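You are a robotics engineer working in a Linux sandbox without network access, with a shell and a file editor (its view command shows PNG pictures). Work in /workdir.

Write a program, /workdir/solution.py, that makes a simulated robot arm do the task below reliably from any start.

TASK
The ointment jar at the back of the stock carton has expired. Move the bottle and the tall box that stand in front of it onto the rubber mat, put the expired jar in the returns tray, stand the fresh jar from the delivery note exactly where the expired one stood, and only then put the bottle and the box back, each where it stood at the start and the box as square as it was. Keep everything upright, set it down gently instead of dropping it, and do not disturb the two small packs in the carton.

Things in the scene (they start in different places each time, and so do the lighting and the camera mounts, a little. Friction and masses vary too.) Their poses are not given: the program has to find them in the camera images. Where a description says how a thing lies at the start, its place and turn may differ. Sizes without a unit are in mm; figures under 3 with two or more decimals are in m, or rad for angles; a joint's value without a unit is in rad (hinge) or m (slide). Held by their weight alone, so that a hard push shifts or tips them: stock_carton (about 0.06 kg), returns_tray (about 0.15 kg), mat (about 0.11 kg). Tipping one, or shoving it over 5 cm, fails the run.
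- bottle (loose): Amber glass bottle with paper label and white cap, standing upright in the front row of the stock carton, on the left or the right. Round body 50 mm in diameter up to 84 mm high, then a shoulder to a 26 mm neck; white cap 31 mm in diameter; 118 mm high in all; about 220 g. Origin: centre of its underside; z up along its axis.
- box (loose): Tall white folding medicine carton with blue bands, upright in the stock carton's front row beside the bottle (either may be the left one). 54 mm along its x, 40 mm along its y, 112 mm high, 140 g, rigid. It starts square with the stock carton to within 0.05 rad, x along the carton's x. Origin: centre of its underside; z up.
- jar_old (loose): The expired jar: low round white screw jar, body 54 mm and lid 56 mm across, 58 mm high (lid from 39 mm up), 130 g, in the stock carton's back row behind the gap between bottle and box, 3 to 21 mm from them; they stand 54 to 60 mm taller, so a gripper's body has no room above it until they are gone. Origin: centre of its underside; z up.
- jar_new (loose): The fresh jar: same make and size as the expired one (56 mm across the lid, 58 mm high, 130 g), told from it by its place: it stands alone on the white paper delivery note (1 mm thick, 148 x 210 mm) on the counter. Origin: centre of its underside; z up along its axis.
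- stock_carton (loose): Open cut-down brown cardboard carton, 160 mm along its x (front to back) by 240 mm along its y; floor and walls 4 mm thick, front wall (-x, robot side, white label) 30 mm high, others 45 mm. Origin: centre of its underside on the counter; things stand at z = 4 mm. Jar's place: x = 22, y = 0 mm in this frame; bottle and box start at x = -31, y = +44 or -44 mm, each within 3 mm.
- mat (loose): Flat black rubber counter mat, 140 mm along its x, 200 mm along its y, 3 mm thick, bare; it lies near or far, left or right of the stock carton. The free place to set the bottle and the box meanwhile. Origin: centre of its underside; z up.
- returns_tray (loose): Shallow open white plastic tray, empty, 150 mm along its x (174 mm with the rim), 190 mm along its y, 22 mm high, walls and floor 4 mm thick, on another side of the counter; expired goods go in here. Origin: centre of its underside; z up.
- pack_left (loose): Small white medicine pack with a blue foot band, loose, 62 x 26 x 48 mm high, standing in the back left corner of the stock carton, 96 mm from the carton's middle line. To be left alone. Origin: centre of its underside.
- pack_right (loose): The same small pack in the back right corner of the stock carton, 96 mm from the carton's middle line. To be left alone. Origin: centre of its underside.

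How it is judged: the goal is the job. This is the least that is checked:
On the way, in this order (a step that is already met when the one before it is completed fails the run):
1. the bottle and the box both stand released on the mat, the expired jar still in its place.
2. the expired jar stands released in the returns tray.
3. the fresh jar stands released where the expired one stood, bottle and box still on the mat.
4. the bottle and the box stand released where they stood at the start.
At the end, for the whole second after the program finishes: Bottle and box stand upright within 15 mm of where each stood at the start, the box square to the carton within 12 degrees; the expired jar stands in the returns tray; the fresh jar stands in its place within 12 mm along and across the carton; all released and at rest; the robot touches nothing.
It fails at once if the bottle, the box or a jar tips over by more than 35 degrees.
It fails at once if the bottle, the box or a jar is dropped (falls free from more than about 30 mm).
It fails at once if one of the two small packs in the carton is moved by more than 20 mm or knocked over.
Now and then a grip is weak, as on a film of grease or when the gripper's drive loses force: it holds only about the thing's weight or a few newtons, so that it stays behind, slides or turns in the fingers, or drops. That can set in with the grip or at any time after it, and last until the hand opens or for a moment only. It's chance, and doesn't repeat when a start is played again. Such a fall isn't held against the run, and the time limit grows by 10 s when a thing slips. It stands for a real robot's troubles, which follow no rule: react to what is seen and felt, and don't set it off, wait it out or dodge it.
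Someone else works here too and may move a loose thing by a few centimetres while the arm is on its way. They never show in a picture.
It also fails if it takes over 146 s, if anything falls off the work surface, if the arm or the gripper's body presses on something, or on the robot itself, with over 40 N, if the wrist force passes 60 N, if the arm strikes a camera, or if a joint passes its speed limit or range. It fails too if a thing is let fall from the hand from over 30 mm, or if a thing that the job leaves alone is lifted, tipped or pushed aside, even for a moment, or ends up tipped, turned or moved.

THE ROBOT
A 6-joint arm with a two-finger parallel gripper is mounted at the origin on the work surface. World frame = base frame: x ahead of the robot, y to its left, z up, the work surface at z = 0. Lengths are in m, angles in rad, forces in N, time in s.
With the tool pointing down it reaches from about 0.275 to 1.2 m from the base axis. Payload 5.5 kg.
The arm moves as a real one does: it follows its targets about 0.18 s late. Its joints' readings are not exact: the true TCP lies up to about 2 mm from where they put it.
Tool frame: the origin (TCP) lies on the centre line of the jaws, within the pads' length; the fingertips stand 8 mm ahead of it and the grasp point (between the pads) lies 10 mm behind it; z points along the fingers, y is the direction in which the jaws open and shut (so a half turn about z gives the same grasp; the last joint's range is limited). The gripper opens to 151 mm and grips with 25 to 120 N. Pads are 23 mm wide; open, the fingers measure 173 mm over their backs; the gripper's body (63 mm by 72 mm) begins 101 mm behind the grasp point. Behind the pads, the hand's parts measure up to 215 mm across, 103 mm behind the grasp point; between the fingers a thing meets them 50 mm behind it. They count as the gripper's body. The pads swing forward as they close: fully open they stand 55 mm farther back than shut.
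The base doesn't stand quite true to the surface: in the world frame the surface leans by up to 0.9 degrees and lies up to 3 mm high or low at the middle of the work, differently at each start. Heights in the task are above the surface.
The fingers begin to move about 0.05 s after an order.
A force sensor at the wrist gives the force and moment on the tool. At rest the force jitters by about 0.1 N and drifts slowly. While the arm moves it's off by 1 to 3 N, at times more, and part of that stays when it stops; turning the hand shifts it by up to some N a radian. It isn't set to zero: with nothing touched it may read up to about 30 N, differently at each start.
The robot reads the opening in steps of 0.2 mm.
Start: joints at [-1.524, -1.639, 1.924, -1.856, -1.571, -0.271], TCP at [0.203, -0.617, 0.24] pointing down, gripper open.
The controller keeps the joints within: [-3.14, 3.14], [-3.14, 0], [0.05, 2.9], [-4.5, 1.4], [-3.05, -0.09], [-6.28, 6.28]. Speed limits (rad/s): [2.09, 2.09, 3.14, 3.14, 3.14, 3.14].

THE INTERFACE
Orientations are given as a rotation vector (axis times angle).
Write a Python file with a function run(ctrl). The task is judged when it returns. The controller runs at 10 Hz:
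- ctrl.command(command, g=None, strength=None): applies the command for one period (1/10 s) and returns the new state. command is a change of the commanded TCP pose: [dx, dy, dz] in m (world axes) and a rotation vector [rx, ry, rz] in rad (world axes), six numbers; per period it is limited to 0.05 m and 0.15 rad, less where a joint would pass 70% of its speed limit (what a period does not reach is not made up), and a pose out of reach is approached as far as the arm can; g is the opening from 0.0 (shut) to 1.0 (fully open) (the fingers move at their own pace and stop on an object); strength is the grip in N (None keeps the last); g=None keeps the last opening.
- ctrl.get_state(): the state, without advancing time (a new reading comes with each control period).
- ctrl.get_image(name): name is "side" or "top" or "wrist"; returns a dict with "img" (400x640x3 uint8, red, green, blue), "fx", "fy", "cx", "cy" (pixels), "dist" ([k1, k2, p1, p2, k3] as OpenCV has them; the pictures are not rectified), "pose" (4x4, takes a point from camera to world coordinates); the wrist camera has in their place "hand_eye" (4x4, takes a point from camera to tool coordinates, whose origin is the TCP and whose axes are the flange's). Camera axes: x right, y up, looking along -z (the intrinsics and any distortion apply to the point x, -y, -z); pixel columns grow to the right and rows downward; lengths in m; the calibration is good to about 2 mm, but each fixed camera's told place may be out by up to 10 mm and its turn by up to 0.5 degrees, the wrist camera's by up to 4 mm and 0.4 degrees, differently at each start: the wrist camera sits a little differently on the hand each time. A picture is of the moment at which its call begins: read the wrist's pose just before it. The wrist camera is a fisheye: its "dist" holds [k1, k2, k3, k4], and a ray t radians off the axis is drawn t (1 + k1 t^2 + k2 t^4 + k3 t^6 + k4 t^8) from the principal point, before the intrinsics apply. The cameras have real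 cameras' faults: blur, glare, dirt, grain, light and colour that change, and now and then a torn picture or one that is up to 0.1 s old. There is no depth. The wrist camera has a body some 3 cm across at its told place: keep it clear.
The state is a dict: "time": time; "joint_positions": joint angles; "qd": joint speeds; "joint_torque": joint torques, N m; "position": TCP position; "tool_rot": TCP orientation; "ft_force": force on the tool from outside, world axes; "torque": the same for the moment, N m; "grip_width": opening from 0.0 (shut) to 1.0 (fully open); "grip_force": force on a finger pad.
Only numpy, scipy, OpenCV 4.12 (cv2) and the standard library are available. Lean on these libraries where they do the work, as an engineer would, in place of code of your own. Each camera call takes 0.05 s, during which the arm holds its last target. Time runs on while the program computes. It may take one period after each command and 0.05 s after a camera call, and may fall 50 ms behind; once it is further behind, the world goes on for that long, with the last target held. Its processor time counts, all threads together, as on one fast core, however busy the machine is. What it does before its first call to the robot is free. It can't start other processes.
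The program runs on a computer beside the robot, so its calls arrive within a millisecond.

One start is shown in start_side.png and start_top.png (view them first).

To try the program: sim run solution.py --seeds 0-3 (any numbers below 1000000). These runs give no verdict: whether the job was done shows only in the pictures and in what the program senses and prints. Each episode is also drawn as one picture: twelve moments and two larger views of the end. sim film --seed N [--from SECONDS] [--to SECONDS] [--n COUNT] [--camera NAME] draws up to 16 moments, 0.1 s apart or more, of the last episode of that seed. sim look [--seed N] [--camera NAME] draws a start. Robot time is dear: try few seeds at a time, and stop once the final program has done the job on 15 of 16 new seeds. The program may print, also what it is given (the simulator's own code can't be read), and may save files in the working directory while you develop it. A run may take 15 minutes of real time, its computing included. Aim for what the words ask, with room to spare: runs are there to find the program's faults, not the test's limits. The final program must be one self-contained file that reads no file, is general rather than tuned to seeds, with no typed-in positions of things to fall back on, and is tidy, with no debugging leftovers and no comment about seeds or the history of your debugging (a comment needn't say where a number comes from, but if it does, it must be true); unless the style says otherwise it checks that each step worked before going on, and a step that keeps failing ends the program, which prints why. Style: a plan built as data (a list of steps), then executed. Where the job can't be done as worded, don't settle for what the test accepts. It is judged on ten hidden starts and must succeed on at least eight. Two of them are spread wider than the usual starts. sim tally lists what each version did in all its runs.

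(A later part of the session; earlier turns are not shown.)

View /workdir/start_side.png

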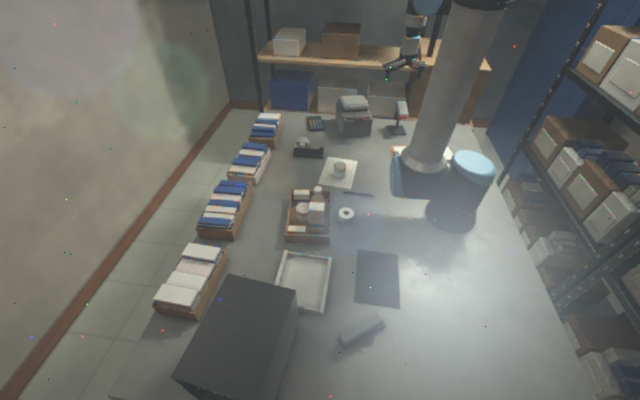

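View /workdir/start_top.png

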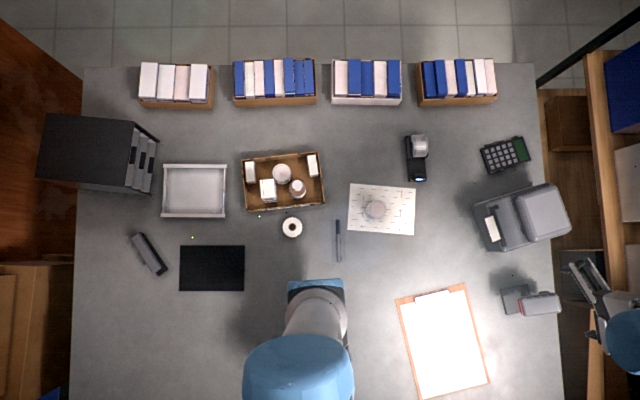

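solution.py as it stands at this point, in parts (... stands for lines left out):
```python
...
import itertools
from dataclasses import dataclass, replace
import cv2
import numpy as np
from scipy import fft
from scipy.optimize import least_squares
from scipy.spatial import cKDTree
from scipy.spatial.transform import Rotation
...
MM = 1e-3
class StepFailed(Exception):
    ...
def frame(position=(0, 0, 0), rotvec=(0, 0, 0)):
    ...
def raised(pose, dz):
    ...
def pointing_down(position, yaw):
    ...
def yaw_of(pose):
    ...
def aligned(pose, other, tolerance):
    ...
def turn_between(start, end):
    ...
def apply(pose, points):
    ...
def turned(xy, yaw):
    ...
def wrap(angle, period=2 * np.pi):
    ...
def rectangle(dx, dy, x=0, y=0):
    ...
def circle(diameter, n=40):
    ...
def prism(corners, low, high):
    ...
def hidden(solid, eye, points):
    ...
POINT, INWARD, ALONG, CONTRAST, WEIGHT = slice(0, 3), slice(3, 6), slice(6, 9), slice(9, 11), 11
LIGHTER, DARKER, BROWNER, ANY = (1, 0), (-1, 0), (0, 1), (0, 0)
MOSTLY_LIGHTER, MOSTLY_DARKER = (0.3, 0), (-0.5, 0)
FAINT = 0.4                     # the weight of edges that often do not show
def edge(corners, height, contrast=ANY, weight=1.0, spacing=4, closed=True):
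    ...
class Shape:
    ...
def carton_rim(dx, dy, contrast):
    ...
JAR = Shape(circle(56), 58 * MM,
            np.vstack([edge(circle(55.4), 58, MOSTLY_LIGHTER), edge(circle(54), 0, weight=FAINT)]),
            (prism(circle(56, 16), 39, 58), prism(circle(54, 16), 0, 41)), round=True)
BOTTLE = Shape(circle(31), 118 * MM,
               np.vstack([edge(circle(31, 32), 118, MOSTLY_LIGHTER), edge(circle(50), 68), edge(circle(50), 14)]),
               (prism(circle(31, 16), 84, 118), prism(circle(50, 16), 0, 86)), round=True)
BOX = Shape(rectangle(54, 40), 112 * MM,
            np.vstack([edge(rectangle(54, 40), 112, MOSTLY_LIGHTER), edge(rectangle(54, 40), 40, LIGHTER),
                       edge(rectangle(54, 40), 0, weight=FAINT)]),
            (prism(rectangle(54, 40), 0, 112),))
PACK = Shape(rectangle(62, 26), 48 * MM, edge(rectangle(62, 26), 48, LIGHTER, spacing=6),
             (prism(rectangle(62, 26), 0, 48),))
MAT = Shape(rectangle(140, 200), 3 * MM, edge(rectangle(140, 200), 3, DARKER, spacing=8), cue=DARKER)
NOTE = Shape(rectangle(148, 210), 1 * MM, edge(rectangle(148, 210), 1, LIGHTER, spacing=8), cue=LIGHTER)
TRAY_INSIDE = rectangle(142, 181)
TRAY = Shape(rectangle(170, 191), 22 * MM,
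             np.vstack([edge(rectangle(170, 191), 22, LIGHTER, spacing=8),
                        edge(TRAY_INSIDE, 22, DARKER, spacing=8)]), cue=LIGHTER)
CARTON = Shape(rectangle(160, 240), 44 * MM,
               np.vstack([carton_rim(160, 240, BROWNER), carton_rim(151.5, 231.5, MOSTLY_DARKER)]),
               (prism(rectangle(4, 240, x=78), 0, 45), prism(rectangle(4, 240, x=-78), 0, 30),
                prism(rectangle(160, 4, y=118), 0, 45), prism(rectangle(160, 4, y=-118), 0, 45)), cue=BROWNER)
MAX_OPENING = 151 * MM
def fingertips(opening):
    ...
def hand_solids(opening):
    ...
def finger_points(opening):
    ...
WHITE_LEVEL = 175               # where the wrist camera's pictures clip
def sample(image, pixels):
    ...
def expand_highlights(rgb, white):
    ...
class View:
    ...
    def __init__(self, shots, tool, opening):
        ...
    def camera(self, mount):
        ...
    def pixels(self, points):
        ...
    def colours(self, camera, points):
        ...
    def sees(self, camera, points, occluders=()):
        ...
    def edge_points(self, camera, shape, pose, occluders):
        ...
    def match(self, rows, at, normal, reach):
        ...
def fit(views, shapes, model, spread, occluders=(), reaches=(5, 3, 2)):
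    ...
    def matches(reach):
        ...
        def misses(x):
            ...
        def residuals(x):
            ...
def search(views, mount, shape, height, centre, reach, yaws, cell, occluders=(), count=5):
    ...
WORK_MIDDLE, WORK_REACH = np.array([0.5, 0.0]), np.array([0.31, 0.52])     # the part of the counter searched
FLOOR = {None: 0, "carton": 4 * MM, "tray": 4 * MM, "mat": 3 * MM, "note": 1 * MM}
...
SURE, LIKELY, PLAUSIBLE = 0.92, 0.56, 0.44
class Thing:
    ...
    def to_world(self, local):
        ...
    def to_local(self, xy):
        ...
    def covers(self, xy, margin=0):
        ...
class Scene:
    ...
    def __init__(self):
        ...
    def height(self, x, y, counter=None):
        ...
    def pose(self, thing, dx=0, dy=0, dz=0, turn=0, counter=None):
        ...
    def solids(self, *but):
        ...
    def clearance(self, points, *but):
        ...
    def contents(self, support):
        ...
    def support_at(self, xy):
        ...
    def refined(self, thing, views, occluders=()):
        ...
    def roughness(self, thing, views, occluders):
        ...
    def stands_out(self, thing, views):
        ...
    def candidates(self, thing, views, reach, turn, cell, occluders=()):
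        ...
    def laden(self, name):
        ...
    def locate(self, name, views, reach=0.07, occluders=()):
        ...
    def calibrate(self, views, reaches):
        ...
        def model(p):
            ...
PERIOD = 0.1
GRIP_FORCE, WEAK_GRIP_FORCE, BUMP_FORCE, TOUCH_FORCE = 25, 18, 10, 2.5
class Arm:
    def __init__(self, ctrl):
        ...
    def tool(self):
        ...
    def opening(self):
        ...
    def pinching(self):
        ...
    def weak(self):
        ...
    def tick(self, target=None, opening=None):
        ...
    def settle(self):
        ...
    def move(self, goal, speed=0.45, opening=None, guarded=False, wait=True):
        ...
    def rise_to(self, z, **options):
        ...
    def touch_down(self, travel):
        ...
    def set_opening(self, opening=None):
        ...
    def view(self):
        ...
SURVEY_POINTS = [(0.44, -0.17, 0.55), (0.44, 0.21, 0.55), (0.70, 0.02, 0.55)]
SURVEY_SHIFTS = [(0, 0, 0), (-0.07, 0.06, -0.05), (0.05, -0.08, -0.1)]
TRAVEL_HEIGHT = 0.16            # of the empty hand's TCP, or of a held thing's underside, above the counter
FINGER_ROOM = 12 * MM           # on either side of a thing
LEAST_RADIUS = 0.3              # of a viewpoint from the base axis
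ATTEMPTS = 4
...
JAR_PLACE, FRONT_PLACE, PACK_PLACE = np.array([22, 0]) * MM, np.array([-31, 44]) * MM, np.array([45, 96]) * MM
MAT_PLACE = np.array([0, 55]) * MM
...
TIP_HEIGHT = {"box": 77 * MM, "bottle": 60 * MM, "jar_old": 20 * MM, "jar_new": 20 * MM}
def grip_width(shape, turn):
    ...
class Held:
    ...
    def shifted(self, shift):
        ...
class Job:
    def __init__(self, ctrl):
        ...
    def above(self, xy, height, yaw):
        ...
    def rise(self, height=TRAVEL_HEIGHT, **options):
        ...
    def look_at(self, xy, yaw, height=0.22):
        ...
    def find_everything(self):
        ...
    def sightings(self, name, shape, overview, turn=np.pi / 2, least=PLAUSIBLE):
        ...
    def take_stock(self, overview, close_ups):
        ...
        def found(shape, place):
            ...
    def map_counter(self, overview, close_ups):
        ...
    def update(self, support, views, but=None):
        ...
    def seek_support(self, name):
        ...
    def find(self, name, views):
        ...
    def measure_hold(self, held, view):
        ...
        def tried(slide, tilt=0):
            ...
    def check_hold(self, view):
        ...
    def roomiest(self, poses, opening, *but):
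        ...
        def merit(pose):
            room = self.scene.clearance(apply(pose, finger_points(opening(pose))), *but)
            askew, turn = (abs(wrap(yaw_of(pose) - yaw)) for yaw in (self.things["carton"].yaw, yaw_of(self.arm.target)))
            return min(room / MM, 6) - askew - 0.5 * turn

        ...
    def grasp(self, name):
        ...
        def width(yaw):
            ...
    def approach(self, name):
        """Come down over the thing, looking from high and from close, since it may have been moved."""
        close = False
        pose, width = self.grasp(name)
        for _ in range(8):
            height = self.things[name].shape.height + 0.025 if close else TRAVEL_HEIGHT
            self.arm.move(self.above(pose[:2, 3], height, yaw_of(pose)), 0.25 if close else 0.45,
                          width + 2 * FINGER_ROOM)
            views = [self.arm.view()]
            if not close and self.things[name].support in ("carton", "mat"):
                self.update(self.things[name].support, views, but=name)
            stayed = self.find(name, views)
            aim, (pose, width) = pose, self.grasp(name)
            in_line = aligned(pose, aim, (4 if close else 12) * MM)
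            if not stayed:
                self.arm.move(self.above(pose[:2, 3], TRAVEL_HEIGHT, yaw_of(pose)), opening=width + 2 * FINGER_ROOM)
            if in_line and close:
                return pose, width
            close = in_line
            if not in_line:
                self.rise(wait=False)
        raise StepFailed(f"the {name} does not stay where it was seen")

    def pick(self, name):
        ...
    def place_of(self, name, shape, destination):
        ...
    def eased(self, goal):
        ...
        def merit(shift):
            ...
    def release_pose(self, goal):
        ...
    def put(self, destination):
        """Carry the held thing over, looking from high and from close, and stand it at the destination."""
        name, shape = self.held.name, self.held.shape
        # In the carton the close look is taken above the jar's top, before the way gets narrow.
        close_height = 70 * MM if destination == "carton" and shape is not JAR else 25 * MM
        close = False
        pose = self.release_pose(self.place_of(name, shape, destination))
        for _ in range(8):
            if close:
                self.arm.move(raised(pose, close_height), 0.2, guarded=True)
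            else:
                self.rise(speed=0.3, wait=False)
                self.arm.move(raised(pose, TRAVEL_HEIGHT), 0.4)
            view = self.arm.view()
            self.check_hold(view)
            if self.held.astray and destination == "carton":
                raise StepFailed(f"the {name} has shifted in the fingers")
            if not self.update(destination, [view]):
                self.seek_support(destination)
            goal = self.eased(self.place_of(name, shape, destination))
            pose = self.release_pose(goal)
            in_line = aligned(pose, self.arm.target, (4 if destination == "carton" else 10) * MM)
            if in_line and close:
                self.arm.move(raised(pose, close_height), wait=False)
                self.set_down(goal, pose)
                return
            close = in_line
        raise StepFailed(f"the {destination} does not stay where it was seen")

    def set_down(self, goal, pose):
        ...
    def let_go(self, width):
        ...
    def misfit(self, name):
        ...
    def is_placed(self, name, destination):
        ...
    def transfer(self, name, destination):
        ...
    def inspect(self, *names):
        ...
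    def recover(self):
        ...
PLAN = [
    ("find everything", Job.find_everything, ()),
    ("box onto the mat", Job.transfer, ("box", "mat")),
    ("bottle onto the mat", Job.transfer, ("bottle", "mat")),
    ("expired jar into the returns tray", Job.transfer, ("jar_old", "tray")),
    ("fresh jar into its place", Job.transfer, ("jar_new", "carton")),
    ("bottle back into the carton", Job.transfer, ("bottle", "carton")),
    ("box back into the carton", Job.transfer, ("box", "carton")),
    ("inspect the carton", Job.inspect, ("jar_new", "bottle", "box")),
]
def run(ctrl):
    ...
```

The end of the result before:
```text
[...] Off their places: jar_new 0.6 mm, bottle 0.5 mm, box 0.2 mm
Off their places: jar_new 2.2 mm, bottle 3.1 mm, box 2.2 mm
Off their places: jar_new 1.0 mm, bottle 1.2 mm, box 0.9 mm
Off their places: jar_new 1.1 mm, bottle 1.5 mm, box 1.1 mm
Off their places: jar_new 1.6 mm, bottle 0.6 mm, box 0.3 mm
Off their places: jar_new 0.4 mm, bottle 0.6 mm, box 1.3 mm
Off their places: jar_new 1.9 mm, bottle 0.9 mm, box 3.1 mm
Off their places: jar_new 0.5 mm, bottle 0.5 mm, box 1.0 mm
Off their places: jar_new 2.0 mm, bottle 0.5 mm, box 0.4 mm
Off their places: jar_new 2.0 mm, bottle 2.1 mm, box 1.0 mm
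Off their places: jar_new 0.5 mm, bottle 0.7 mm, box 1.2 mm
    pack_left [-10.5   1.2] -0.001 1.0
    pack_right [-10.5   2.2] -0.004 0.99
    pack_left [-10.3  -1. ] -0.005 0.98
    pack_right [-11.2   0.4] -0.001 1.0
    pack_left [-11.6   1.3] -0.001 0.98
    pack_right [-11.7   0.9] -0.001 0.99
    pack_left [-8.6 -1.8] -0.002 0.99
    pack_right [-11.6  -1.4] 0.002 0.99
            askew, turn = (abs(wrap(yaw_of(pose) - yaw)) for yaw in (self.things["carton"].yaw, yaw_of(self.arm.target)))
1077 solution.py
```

```bash
cd /workdir; python3 - <<'E'
s=open('dev/src.py').read()
def R(a,b,n=1):
    global s
    assert s.count(a)>=1,a
    s=s.replace(a,b)
R("""            askew, turn = (abs(wrap(yaw_of(pose) - yaw)) for yaw in (self.things["carton"].yaw, yaw_of(self.arm.target)))
""","""            askew = abs(wrap(yaw_of(pose) - self.things["carton"].yaw))
            turn = abs(wrap(yaw_of(pose) - yaw_of(self.arm.target)))
""")
R("""        close = False
        pose = self.release_pose""","""        close = sought = False
        pose = self.release_pose""")
R("""            if not self.update(destination, [view]):
                self.seek_support(destination)
""","""            if not self.update(destination, [view]) and not sought:
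                self.seek_support(destination)
                sought = True
""")
open('dev/src.py','w').write(s)
E
grep -v "# DEV$" dev/src.py > solution.py; sed -n '1,/^# -* the arm/p' solution.py | sed -n '85,$p'
```

```bash
cd /workdir; sim run solution.py --seeds 1000-1007 > dev/final1.txt 2>&1; grep -v "done: [fbe]" dev/final1.txt | sed 's/(forces smoothed.*limit)//' | grep -v printed
```

```text
def hidden(solid, eye, points):
    """Which of the sight lines from eye to points pass through the solid."""
    rate = (points - eye) @ solid[:, :3].T + 1e-12
    t = (solid[:, 3] - solid[:, :3] @ eye) / rate
    enter = np.where(rate < 0, t, 0).max(1)
    leave = np.where(rate > 0, t, 1).min(1)
    return np.maximum(enter, 0) < np.minimum(leave, 1)


# ---------------------------------------------------------------- models of the things

# The columns of an edge point. Its contrast is the step in (brightness, brownness) from the outer
# side to the inner; the shorter that is, the more a step of any other kind counts as well.
POINT, INWARD, ALONG, CONTRAST, WEIGHT = slice(0, 3), slice(3, 6), slice(6, 9), slice(9, 11), 11
LIGHTER, DARKER, BROWNER, ANY = (1, 0), (-1, 0), (0, 1), (0, 0)
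MOSTLY_LIGHTER, MOSTLY_DARKER = (0.3, 0), (-0.5, 0)
FAINT = 0.4                     # the weight of edges that often do not show


def edge(corners, height, contrast=ANY, weight=1.0, spacing=4, closed=True):
    """Edge points along a level polygon; height and spacing in mm."""
    rows = []
    for a, b in list(zip(corners, np.roll(corners, -1, 0)))[:None if closed else -1]:
        length = np.linalg.norm(b - a)
        n = max(1, round(length / (spacing * MM)))
        u, v = (b - a) / length
        for t in (np.arange(n) + 0.5) / n:
            rows.append([*(a + t * (b - a)), height * MM, -v, u, 0, u, v, 0, *contrast, weight])
    return np.array(rows)


@dataclass
class Shape:
    outline: np.ndarray         # corners of the top face
    height: float               # of the top face
    edges: np.ndarray
    solids: tuple = ()
    cue: tuple = None           # the contrast that sets it off from the counter
    round: bool = False


def carton_rim(dx, dy, contrast):
    corners = np.roll(rectangle(dx, dy), 2, 0)
    return np.vstack([edge(corners, 45, contrast, spacing=10, closed=False),
                      edge(corners[[3, 0]], 30, contrast, spacing=10, closed=False)])


JAR = Shape(circle(56), 58 * MM,
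            np.vstack([edge(circle(55.4), 58, MOSTLY_LIGHTER), edge(circle(54), 0, weight=FAINT)]),
            (prism(circle(56, 16), 39, 58), prism(circle(54, 16), 0, 41)), round=True)
BOTTLE = Shape(circle(31), 118 * MM,
               np.vstack([edge(circle(31, 32), 118, MOSTLY_LIGHTER), edge(circle(50), 68), edge(circle(50), 14)]),
               (prism(circle(31, 16), 84, 118), prism(circle(50, 16), 0, 86)), round=True)
BOX = Shape(rectangle(54, 40), 112 * MM,
            np.vstack([edge(rectangle(54, 40), 112, MOSTLY_LIGHTER), edge(rectangle(54, 40), 40, LIGHTER),
                       edge(rectangle(54, 40), 0, weight=FAINT)]),
            (prism(rectangle(54, 40), 0, 112),))
PACK = Shape(rectangle(62, 26), 48 * MM, edge(rectangle(62, 26), 48, LIGHTER, spacing=6),
             (prism(rectangle(62, 26), 0, 48),))
MAT = Shape(rectangle(140, 200), 3 * MM, edge(rectangle(140, 200), 3, DARKER, spacing=8), cue=DARKER)
NOTE = Shape(rectangle(148, 210), 1 * MM, edge(rectangle(148, 210), 1, LIGHTER, spacing=8), cue=LIGHTER)
TRAY_INSIDE = rectangle(142, 181)
TRAY = Shape(rectangle(170, 191), 22 * MM,
             np.vstack([edge(rectangle(170, 191), 22, LIGHTER, spacing=8),
                        edge(TRAY_INSIDE, 22, DARKER, spacing=8)]), cue=LIGHTER)
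CARTON = Shape(rectangle(160, 240), 44 * MM,
               np.vstack([carton_rim(160, 240, BROWNER), carton_rim(151.5, 231.5, MOSTLY_DARKER)]),
               (prism(rectangle(4, 240, x=78), 0, 45), prism(rectangle(4, 240, x=-78), 0, 30),
                prism(rectangle(160, 4, y=118), 0, 45), prism(rectangle(160, 4, y=-118), 0, 45)), cue=BROWNER)

MAX_OPENING = 151 * MM


def fingertips(opening):
    """How far ahead of the TCP the fingertips stand: the pads swing back on an arc as they open."""
    half, full, back = opening / 2, MAX_OPENING / 2, 55 * MM
    radius = (full ** 2 + back ** 2) / (2 * back)
    return 8 * MM - radius + np.sqrt(radius ** 2 - half ** 2)


def hand_solids(opening):
    """Generous outlines of palm, fingers and links in the tool frame, to mask them in pictures."""
    half, tip = opening / 2 / MM, fingertips(opening) / MM
    solids = [prism(rectangle(36, 2 * half + 90), -200, -110)]
    for side in (1, -1):
        solids.append(prism(rectangle(32, 16, y=side * (half + 8)), tip - 60, tip + 4))
        solids.append(prism(rectangle(44, 46, y=side * (half + 23)), -130, tip - 42))
    return solids


def finger_points(opening):
    """Points on the fingers and their knuckles in the tool frame, to keep them clear of things."""
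    half, tip = opening / 2, fingertips(opening)
    return np.array([(x * depth * MM, side * (half + out * MM), tip - back * MM)
                     for depth, out, back in ((12, 0, 0), (12, 11, 0), (16, 24, 36), (18, 35, 46))
                     for side in (1, -1) for x in (-1, 0, 1)])


# ---------------------------------------------------------------- vision

WHITE_LEVEL = 175               # where the wrist camera's pictures clip


def sample(image, pixels):
    pixels = pixels.astype(np.float32)
    return cv2.remap(image, pixels[..., 0], pixels[..., 1], cv2.INTER_LINEAR, borderMode=cv2.BORDER_REPLICATE)


def expand_highlights(rgb, white):
    """Undo the camera's soft roll-off towards its white level, so that white shows on white."""
    knee = 0.8 * white
    span = white + 0.5 - knee
    return np.minimum(rgb, knee) + span * np.arctanh(np.maximum(rgb - knee, 0) / span)


class View:
    """The mean of three wrist pictures, as brightness and brownness, with the hand's pose."""

    def __init__(self, shots, tool, opening):
        shot = shots[0]
        self.tool, self.hand = tool, hand_solids(opening)
        self.hand_eye = shot["hand_eye"] @ np.diag([1.0, -1, -1, 1])
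        self.focal, self.centre = np.array([shot["fx"], shot["fy"]]), np.array([shot["cx"], shot["cy"]])
        self.distortion = np.r_[shot["dist"][3::-1], 1]
        a, b, c = (s["img"] for s in shots)
        median = cv2.medianBlur(np.maximum(np.minimum(a, b), np.minimum(np.maximum(a, b), c)), 3).astype(np.float32)
        rgb = sum(np.clip(img, median - 6, median + 6) for img in (a, b, c)) / 3
        white = max(WHITE_LEVEL, float(rgb.max()))
        self.clipped = cv2.erode((median[..., 1] > white - 0.5).astype(np.float32), np.ones((3, 3)))
        rgb = cv2.GaussianBlur(expand_highlights(rgb, white), (0, 0), 0.9)
        red, green, blue = cv2.split(rgb)
        level = float(np.median(green[:230:4, ::4])) + 20
        self.image = cv2.merge([(red + green + blue) / 3, (red - blue) / 1.5]) / level
        self.size = np.array(rgb.shape[1::-1])
        self.grain = max(0.002, float(np.median(abs(np.diff(self.image[::4, :, 0], axis=1)))))

    def camera(self, mount):
        """Camera pose (OpenCV axes), given the correction to the told mounting."""
        return self.tool @ self.hand_eye @ frame(mount[:3], mount[3:])

    def pixels(self, points):
        """Fisheye projection of points given in camera coordinates."""
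        radius = np.hypot(points[..., 0], points[..., 1]) + 1e-12
        angle = np.arctan2(radius, points[..., 2])
        scale = angle * np.polyval(self.distortion, angle ** 2) / radius
        return points[..., :2] * scale[..., None] * self.focal + self.centre

    def colours(self, camera, points):
        return sample(self.image, self.pixels(apply(np.linalg.inv(camera), points)))

    def sees(self, camera, points, occluders=()):
        pixels = self.pixels(apply(np.linalg.inv(camera), points))
        seen = ((pixels > 4) & (pixels < self.size - 5)).all(1)
        for pose, solids in [(self.tool, self.hand), *occluders]:
            inverse = np.linalg.inv(pose)
            eye, local = apply(inverse, camera[:3, 3]), apply(inverse, points)
            for solid in solids:
                seen &= ~hidden(solid, eye, local)
        return seen

    def edge_points(self, camera, shape, pose, occluders):
        """The shape's edge points that this picture can show, their pixels and their inward normals."""
        rows = shape.edges[self.sees(camera, apply(pose, shape.edges[:, POINT]), occluders)]
        to_camera = np.linalg.inv(camera) @ pose
        at, inner, along = (self.pixels(apply(to_camera, rows[:, POINT] + MM * step))
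                            for step in (0, rows[:, INWARD], rows[:, ALONG]))
        normal = (along - at)[:, ::-1] * (1, -1)
        normal *= (np.sign((normal * (inner - at)).sum(1)) / np.linalg.norm(normal, axis=1))[:, None]
        keep = rows[:, WEIGHT] > FAINT
        if keep.any():
            keep |= cKDTree(at[keep]).query(at)[0] > 7
        return rows[keep], at[keep], normal[keep]

    def match(self, rows, at, normal, reach):
        """Seek each edge along its normal.

        Returns the shifts in pixels, the strengths from 0 to 1, and which side is lighter (1 inner, -1 outer).
        """
        steps = np.arange(-reach - 1.25, reach + 1.3, 0.5)
        line = at[:, None] + steps[:, None] * normal[:, None]
        along = (normal[:, ::-1] * (1, -1))[:, None]
        lines = np.array([sample(self.image, line + k * along) for k in (-3, -1, 1, 3)])
        # Average neighbours on the same line or arc, so that faint edges rise out of the grain.
        apart = at[:, None] - at
        across = (apart * (normal[:, None] + normal)).sum(2) / 2
        share = np.exp(-(apart ** 2).sum(2) / 12 ** 2) * (abs(across) < 1) * (normal @ normal.T > 0.85)
        share /= share.sum(1, keepdims=True)
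        profile = np.tensordot(share, lines.mean(0), 1)
        slope = (profile[:, 3:] - profile[:, :-3]) / 1.5
        sideways = share @ np.linalg.norm(lines[2:].mean(0) - lines[:2].mean(0), axis=2)[:, 2:-3] / 4
        contrast = rows[:, None, CONTRAST]
        response = (contrast * slope).sum(2) + (1 - abs(contrast).sum(2)) * np.linalg.norm(slope, axis=2)
        before, middle, after, steps = response[:, :-2], response[:, 1:-1], response[:, 2:], steps[2:-3] + 0.25
        strength = np.where((middle >= before) & (middle > after) & (middle > 0),
                            middle ** 2 / (middle ** 2 + (1.5 * sideways) ** 2 + (0.8 * self.grain) ** 2), 0)
        best = np.arange(len(at)), (np.sqrt(abs(middle)) * strength * np.exp(-(steps / reach) ** 2)).argmax(1)
        bend = np.minimum(before[best] - 2 * middle[best] + after[best], -1e-9)
        shift = steps[best[1]] + np.clip(0.25 * (before[best] - after[best]) / bend, -0.25, 0.25)
        return shift, strength[best], np.sign(slope[:, 1:-1, 0][best])


def fit(views, shapes, model, spread, occluders=(), reaches=(5, 3, 2)):
    """Fit a parametric scene to the edges in the views.

    model(parameters) gives the camera mount correction and one pose per shape; the parameters are
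    expected to lie within about spread of zero. Returns them and, for each shape, the share of its
    main edges that the pictures confirm.
    """
    spread = np.asarray(spread, float)
    x = np.zeros(len(spread) + 1)       # in units of spread; the last is how far light parts bleed into dark

    def matches(reach):
        mount, poses = model(x[:-1] * spread)
        blocking = [*occluders, *((pose, shape.solids) for pose, shape in zip(poses, shapes) if shape.solids)]
        for i, view in enumerate(views):
            for j, (shape, pose) in enumerate(zip(shapes, poses)):
                rows, at, normal = view.edge_points(view.camera(mount), shape, pose, blocking)
                if len(rows):
                    yield (np.full(len(rows), i), np.full(len(rows), j), rows, at, normal,
                           sample(view.clipped, at[:, None])[:, 0], *view.match(rows, at, normal, reach))

    for reach in reaches:
        found = list(matches(reach))
        if not found:
            return x[:-1] * spread, np.zeros(len(shapes))
        view_of, shape_of, rows, at, normal, clipped, shift, strength, lighter = map(np.concatenate, zip(*found))
        points = np.c_[rows[:, POINT], np.ones(len(rows))]

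        def misses(x):
            mount, poses = model(x[:-1] * spread)
            to_camera = np.linalg.inv([view.camera(mount) for view in views])[:, None, :3] @ np.array(poses)
            pixels = views[0].pixels(np.einsum("nij,nj->ni", to_camera[view_of, shape_of], points))
            return ((pixels - at) * normal).sum(1) - shift - 0.3 * x[-1] * lighter

        def residuals(x):
            return np.r_[0.5 * rows[:, WEIGHT] * strength * np.arcsinh(misses(x) / (0.2 * reach)), x]

        x = least_squares(residuals, x, max_nfev=5, ftol=1e-3).x
    confirmed = strength * (abs(misses(x)) < 1.2)
    scores = []
    for j, shape in enumerate(shapes):
        main = (shape_of == j) & (rows[:, WEIGHT] > FAINT)
        expected = np.maximum(confirmed, 1 - 0.7 * clipped)[main].sum()      # burnt-out parts say little
        scores.append(confirmed[main].sum() / max(expected, 0.35 * (shape.edges[:, WEIGHT] > FAINT).sum()))
    return x[:-1] * spread, np.array(scores)


def search(views, mount, shape, height, centre, reach, yaws, cell, occluders=(), count=5):
    """Best matches (x, y, yaw) of the shape's top outline in the pictures, laid flat at its height."""
    margin = int(np.linalg.norm(shape.outline, axis=1).max() / cell) + 3
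    nx, ny = np.broadcast_to(np.asarray(reach) / cell, 2).astype(int) + margin
    x, y = np.meshgrid(centre[0] + cell * np.arange(-nx, nx + 1), centre[1] + cell * np.arange(-ny, ny + 1))
    grid = np.dstack([x, y, height(x, y)])
    coarse = grid[::4, ::4]
    # Slopes are complex numbers; where the sign of the contrast is unknown, squaring them drops it.
    slopes, cover = np.zeros(x.shape, np.complex64), np.zeros(x.shape, np.float32)
    for view in views:
        camera = view.camera(mount)
        seen = view.sees(camera, coarse.reshape(-1, 3), occluders).reshape(coarse.shape[:2])
        seen = cv2.resize(seen.astype(np.float32), x.shape[::-1])
        flat = cv2.GaussianBlur(view.colours(camera, grid), (0, 0), 0.8)
        slope = (cv2.Sobel(flat, -1, 1, 0) + 1j * cv2.Sobel(flat, -1, 0, 1)) / 8
        if shape.cue:
            slope = shape.cue[0] * slope[..., 0] + shape.cue[1] * slope[..., 1]
            slopes += seen * slope / (abs(slope) + 4 * view.grain)
        else:
            slopes += seen * (slope ** 2).sum(2) / ((abs(slope) ** 2).sum(2) + (3 * view.grain) ** 2)
        cover += seen
    size = [fft.next_fast_len(n) for n in x.shape]
    spectrum = fft.fft2(slopes / np.maximum(cover, 1), size)
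    rows = edge(shape.outline, 0, LIGHTER, spacing=cell / MM)
    if shape.outline is TRAY.outline:
        rows = np.vstack([rows, edge(TRAY_INSIDE, 0, DARKER, spacing=cell / MM)])
    scores = []
    for yaw in yaws:
        template = np.zeros(size, np.complex64)
        column, row = np.round(turned(rows[:, :2], yaw) / cell).astype(int).T
        slope = rows[:, CONTRAST].sum(1) * (turned(rows[:, INWARD][:, :2], yaw) @ [1, 1j])
        np.add.at(template, (row, column), slope if shape.cue else slope ** 2)
        scores.append(fft.ifft2(spectrum * fft.fft2(template).conj()).real[:x.shape[0], :x.shape[1]])
    inner = np.s_[margin:-margin, margin:-margin]
    best_yaw, score, x, y = np.argmax(scores, 0)[inner], np.max(scores, 0)[inner], x[inner], y[inner]
    peaks = np.argwhere(score == cv2.dilate(score, np.ones((9, 9))))
    peaks = peaks[np.argsort(-score[tuple(peaks.T)])[:count]]
    return [(x[r, c], y[r, c], yaws[best_yaw[r, c]]) for r, c in peaks]


# ---------------------------------------------------------------- what is known of the scene

WORK_MIDDLE, WORK_REACH = np.array([0.5, 0.0]), np.array([0.31, 0.52])     # the part of the counter searched
FLOOR = {None: 0, "carton": 4 * MM, "tray": 4 * MM, "mat": 3 * MM, "note": 1 * MM}
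# The share of a thing's edges that the pictures must confirm: to look no further, to believe that
# it has moved, and to believe that it is still where it was.
SURE, LIKELY, PLAUSIBLE = 0.92, 0.56, 0.44


@dataclass
class Thing:
    shape: Shape
    xy: np.ndarray
    yaw: float
    support: str = None
    score: float = 0.0

    def to_world(self, local):
        return self.xy + turned(local, self.yaw)

    def to_local(self, xy):
        return turned(xy - self.xy, -self.yaw)

    def covers(self, xy, margin=0):
        return (abs(self.to_local(xy)) < self.shape.outline.max(0) - margin).all()


class Scene:
    """The things, the lie of the counter and the wrist camera's true mounting."""

    def __init__(self):
        self.things = {}
        self.mount = np.zeros(6)
        self.counter = np.zeros(3)      # height at the middle of the work, slopes along x and y
        self.height_doubt = 5 * MM
        self.floor = dict(FLOOR)

    def height(self, x, y, counter=None):
        level, slope_x, slope_y = self.counter if counter is None else counter
        return level + slope_x * (x - WORK_MIDDLE[0]) + slope_y * (y - WORK_MIDDLE[1])

    def pose(self, thing, dx=0, dy=0, dz=0, turn=0, counter=None):
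        counter = self.counter if counter is None else counter
        x, y = thing.xy + (dx, dy)
        z = self.height(x, y, counter) + self.floor[thing.support] + dz
        return frame((x, y, z), (counter[2], -counter[1], 0)) @ frame(rotvec=(0, 0, thing.yaw + turn))

    def solids(self, *but):
        return [(self.pose(thing), thing.shape.solids) for name, thing in self.things.items()
                if name not in but and thing.shape.solids]

    def clearance(self, points, *but):
        """Roughly the least distance from the points to any thing not named."""
        return min((apply(np.linalg.inv(pose), points) @ solid[:, :3].T - solid[:, 3]).max(1).min() - MM
                   for pose, solids in self.solids(*but) for solid in solids)

    def contents(self, support):
        return [name for name, thing in self.things.items() if thing.support == support]

    def support_at(self, xy):
        return next((name for name in FLOOR if name in self.things and self.things[name].covers(xy)), None)

    def refined(self, thing, views, occluders=()):
        """A copy of the thing, pulled onto the edges near it and scored."""
        spread = [6 * MM, 6 * MM, self.height_doubt, 0 if thing.shape.round else 0.08]
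        change, scores = fit(views, [thing.shape], lambda p: (self.mount, [self.pose(thing, *p)]), spread, occluders,
                             reaches=(8, 4, 2, 2) if thing.shape.cue else (5, 3, 2))
        return replace(thing, xy=thing.xy + change[:2], yaw=thing.yaw + change[3], score=scores[0])

    def roughness(self, thing, views, occluders):
        """The fine detail on a jar's top: a lid has next to none, unlike a tape roll or printed paper."""
        radius = 0.75 * thing.shape.outline.max()
        x, y = np.meshgrid(*[np.arange(-radius, radius, MM)] * 2)
        points = apply(self.pose(thing), np.dstack([x, y, np.full_like(x, thing.shape.height)]))
        detail = [0]
        for view in views:
            camera = view.camera(self.mount)
            seen = view.sees(camera, points.reshape(-1, 3), occluders).reshape(x.shape) & (np.hypot(x, y) < radius)
            colours = view.colours(camera, points)
            mask = seen.astype(np.float32)[..., None].repeat(2, 2)
            smooth = cv2.GaussianBlur(colours * mask, (0, 0), 2) / (cv2.GaussianBlur(mask, (0, 0), 2) + 1e-6)
            fine = np.linalg.norm(colours - smooth, axis=2)
            detail.extend(fine[seen] / colours[..., 0].mean())
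        return np.sqrt(np.mean(np.square(detail)))

    def stands_out(self, thing, views):
        """Whether a thing with a cue is as much darker, lighter or browner than the counter as it should be."""
        if not thing.shape.cue:
            return True
        rows = edge(thing.shape.outline, 0, spacing=10)
        steps = []
        for view in views:
            camera = view.camera(self.mount)
            rings = np.array([apply(self.pose(thing), rows[:, POINT] + d * MM * rows[:, INWARD]) for d in (25, -25)])
            inside, outside = view.colours(camera, rings) @ thing.shape.cue
            steps.extend((inside - outside)[view.sees(camera, rings[0]) & view.sees(camera, rings[1])])
        return len(steps) > 0 and np.percentile(steps, 65) > 0.03

    def candidates(self, thing, views, reach, turn, cell, occluders=()):
        """Refined poses of the thing within reach and turn of its present one."""
        shape = thing.shape
        step = 2 * cell / np.linalg.norm(shape.outline, axis=1).max()
        yaws = thing.yaw + (np.zeros(1) if shape.round else np.arange(-turn, turn, step))
        top = self.floor[thing.support] + shape.height
        places = search(views, self.mount, shape, lambda x, y: self.height(x, y) + top,
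                        thing.xy, reach, yaws, cell, occluders)
        found = [self.refined(replace(thing, xy=np.array([x, y]), yaw=yaw), views, occluders) for x, y, yaw in places]
        if shape is JAR:
            for other in found:
                other.score /= 1 + (self.roughness(other, views, occluders) / 0.022) ** 4
        return [other for other in found if self.stands_out(other, views)]

    def laden(self, name):
        """The thing's shape with all that stands on it; the packs, which stay put, lend it their edges."""
        shape = self.things[name].shape
        solids, edges = list(shape.solids), [shape.edges]
        for rider in (self.things[n] for n in self.contents(name)):
            pose = np.linalg.inv(self.pose(self.things[name])) @ self.pose(rider)
            for solid in rider.shape.solids:
                normals = solid[:, :3] @ pose[:3, :3].T
                solids.append(np.c_[normals, solid[:, 3] + normals @ pose[:3, 3]])
            if rider.shape is PACK:
                rows = PACK.edges
                edges.append(np.c_[apply(pose, rows[:, POINT]), rows[:, INWARD] @ pose[:3, :3].T,
                                   rows[:, ALONG] @ pose[:3, :3].T, rows[:, CONTRAST], rows[:, WEIGHT]])
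        return replace(shape, solids=tuple(solids), edges=np.vstack(edges))

    def locate(self, name, views, reach=0.07, occluders=()):
        """Update a thing from the pictures, seeking it within reach if it has moved. True if it was seen."""
        old = self.things[name]
        sought = replace(old, shape=self.laden(name)) if self.contents(name) else old
        occluders = [*self.solids(name, *self.contents(name)), *occluders]
        best = self.refined(sought, views, occluders)
        if best.score < SURE:
            turn, cell = (0.4, 2.5 * MM) if old.shape.cue else (np.pi / 2, 1.5 * MM)
            others = self.candidates(sought, views, reach, turn, cell, occluders)
            other = max(others, key=lambda thing: thing.score, default=best)
            if other.score > max(0.75 * best.score + 0.25, LIKELY):
                best = other
        best.shape = old.shape
        if best.score < PLAUSIBLE:
            return False
        self.things[name] = best
        for rider in (self.things[n] for n in self.contents(name)):
            rider.xy, rider.yaw = best.to_world(old.to_local(rider.xy)), rider.yaw + best.yaw - old.yaw
        return True

    def calibrate(self, views, reaches):
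        """Adjust camera mount, counter and all things together to pictures taken from several sides."""
        things = list(self.things.values())
        spread = [3 * MM] * 3 + [0.005, 0.005, 0.01] + [3 * MM, 0.01, 0.01]
        for thing in things:
            spread += [6 * MM, 6 * MM, 0 if thing.shape.round else 0.05]

        def model(p):
            return self.mount + p[:6], [self.pose(thing, dx, dy, 0, turn, self.counter + p[6:9])
                                        for thing, (dx, dy, turn) in zip(things, p[9:].reshape(-1, 3))]

        change, scores = fit(views, [thing.shape for thing in things], model, spread, reaches=reaches)
        self.mount, self.counter = self.mount + change[:6], self.counter + change[6:9]
        for thing, (dx, dy, turn), score in zip(things, change[9:].reshape(-1, 3), scores):
            thing.xy, thing.yaw, thing.score = thing.xy + (dx, dy), thing.yaw + turn, score


# ---------------------------------------------------------------- the arm
```

```text
seed 1000: ran (107.83 s, 8.18 s of it while the program computed)
  peaks : {'wrist_N': 8.15, 'joint_speed': 0.42}; upsets: ['mat was moved 30 mm at 23.3 s']
    Off their places: jar_new 0.2 mm, bottle 0.6 mm, box 0.5 mm
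     106.2 s  done: inspect the carton
seed 1001: ran (112.1 s, 7.8 s of it while the program computed)
  peaks : {'wrist_N': 13.07, 'joint_speed': 0.46}; upsets: ['mat was moved 31 mm at 25.6 s']
    Off their places: jar_new 0.5 mm, bottle 0.4 mm, box 0.6 mm
     110.5 s  done: inspect the carton
seed 1002: ran (107.73 s, 5.73 s of it while the program computed)
  peaks : {'wrist_N': 16.15, 'joint_speed': 0.42}
    Off their places: jar_new 0.3 mm, bottle 0.4 mm, box 0.2 mm
     106.2 s  done: inspect the carton
seed 1003: ran (117.0 s, 9.25 s of it while the program computed)
  peaks : {'wrist_N': 10.7, 'joint_speed': 0.49}; upsets: ['mat was moved 34 mm at 24.5 s']
    Off their places: jar_new 0.5 mm, bottle 1.1 mm, box 0.3 mm
     115.3 s  done: inspect the carton
seed 1004: ran (109.18 s, 6.93 s of it while the program computed)
  peaks : {'wrist_N': 12.54, 'joint_speed': 0.48}; upsets: ['mat was moved 32 mm at 23.0 s']
    Off their places: jar_new 0.9 mm, bottle 0.5 mm, box 0.4 mm
     107.5 s  done: inspect the carton
seed 1005: ran (105.55 s, 6.35 s of it while the program computed)
  peaks : {'wrist_N': 11.52, 'joint_speed': 0.41}
    Off their places: jar_new 0.4 mm, bottle 0.5 mm, box 0.3 mm
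     103.9 s  done: inspect the carton
seed 1006: ran (119.59 s, 6.89 s of it while the program computed)
  peaks : {'wrist_N': 11.67, 'joint_speed': 0.47}; upsets: ['mat was moved 27 mm at 24.1 s']
      74.4 s  fresh jar into its place: the grip on the jar_new is weak
    Off their places: jar_new 0.5 mm, bottle 0.3 mm, box 0.6 mm
     117.9 s  done: inspect the carton
seed 1007: ran (106.32 s, 8.27 s of it while the program computed)
  peaks : {'wrist_N': 12.4, 'joint_speed': 0.41}; upsets: ['mat was moved 19 mm at 16.8 s']
    Off their places: jar_new 0.1 mm, bottle 0.2 mm, box 0.4 mm
     104.5 s  done: inspect the carton
seed 1000 drawn, picture: /workdir/pics/film_39_1000.png
seed 1001 drawn, picture: /workdir/pics/film_39_1001.png
seed 1002 drawn, picture: /workdir/pics/film_39_1002.png
seed 1003 drawn, picture: /workdir/pics/film_39_1003.png
seed 1004 drawn, picture: /workdir/pics/film_39_1004.png
seed 1005 drawn, picture: /workdir/pics/film_39_1005.png
seed 1006 drawn, picture: /workdir/pics/film_39_1006.png
seed 1007 drawn, picture: /workdir/pics/film_39_1007.png
8 run
```

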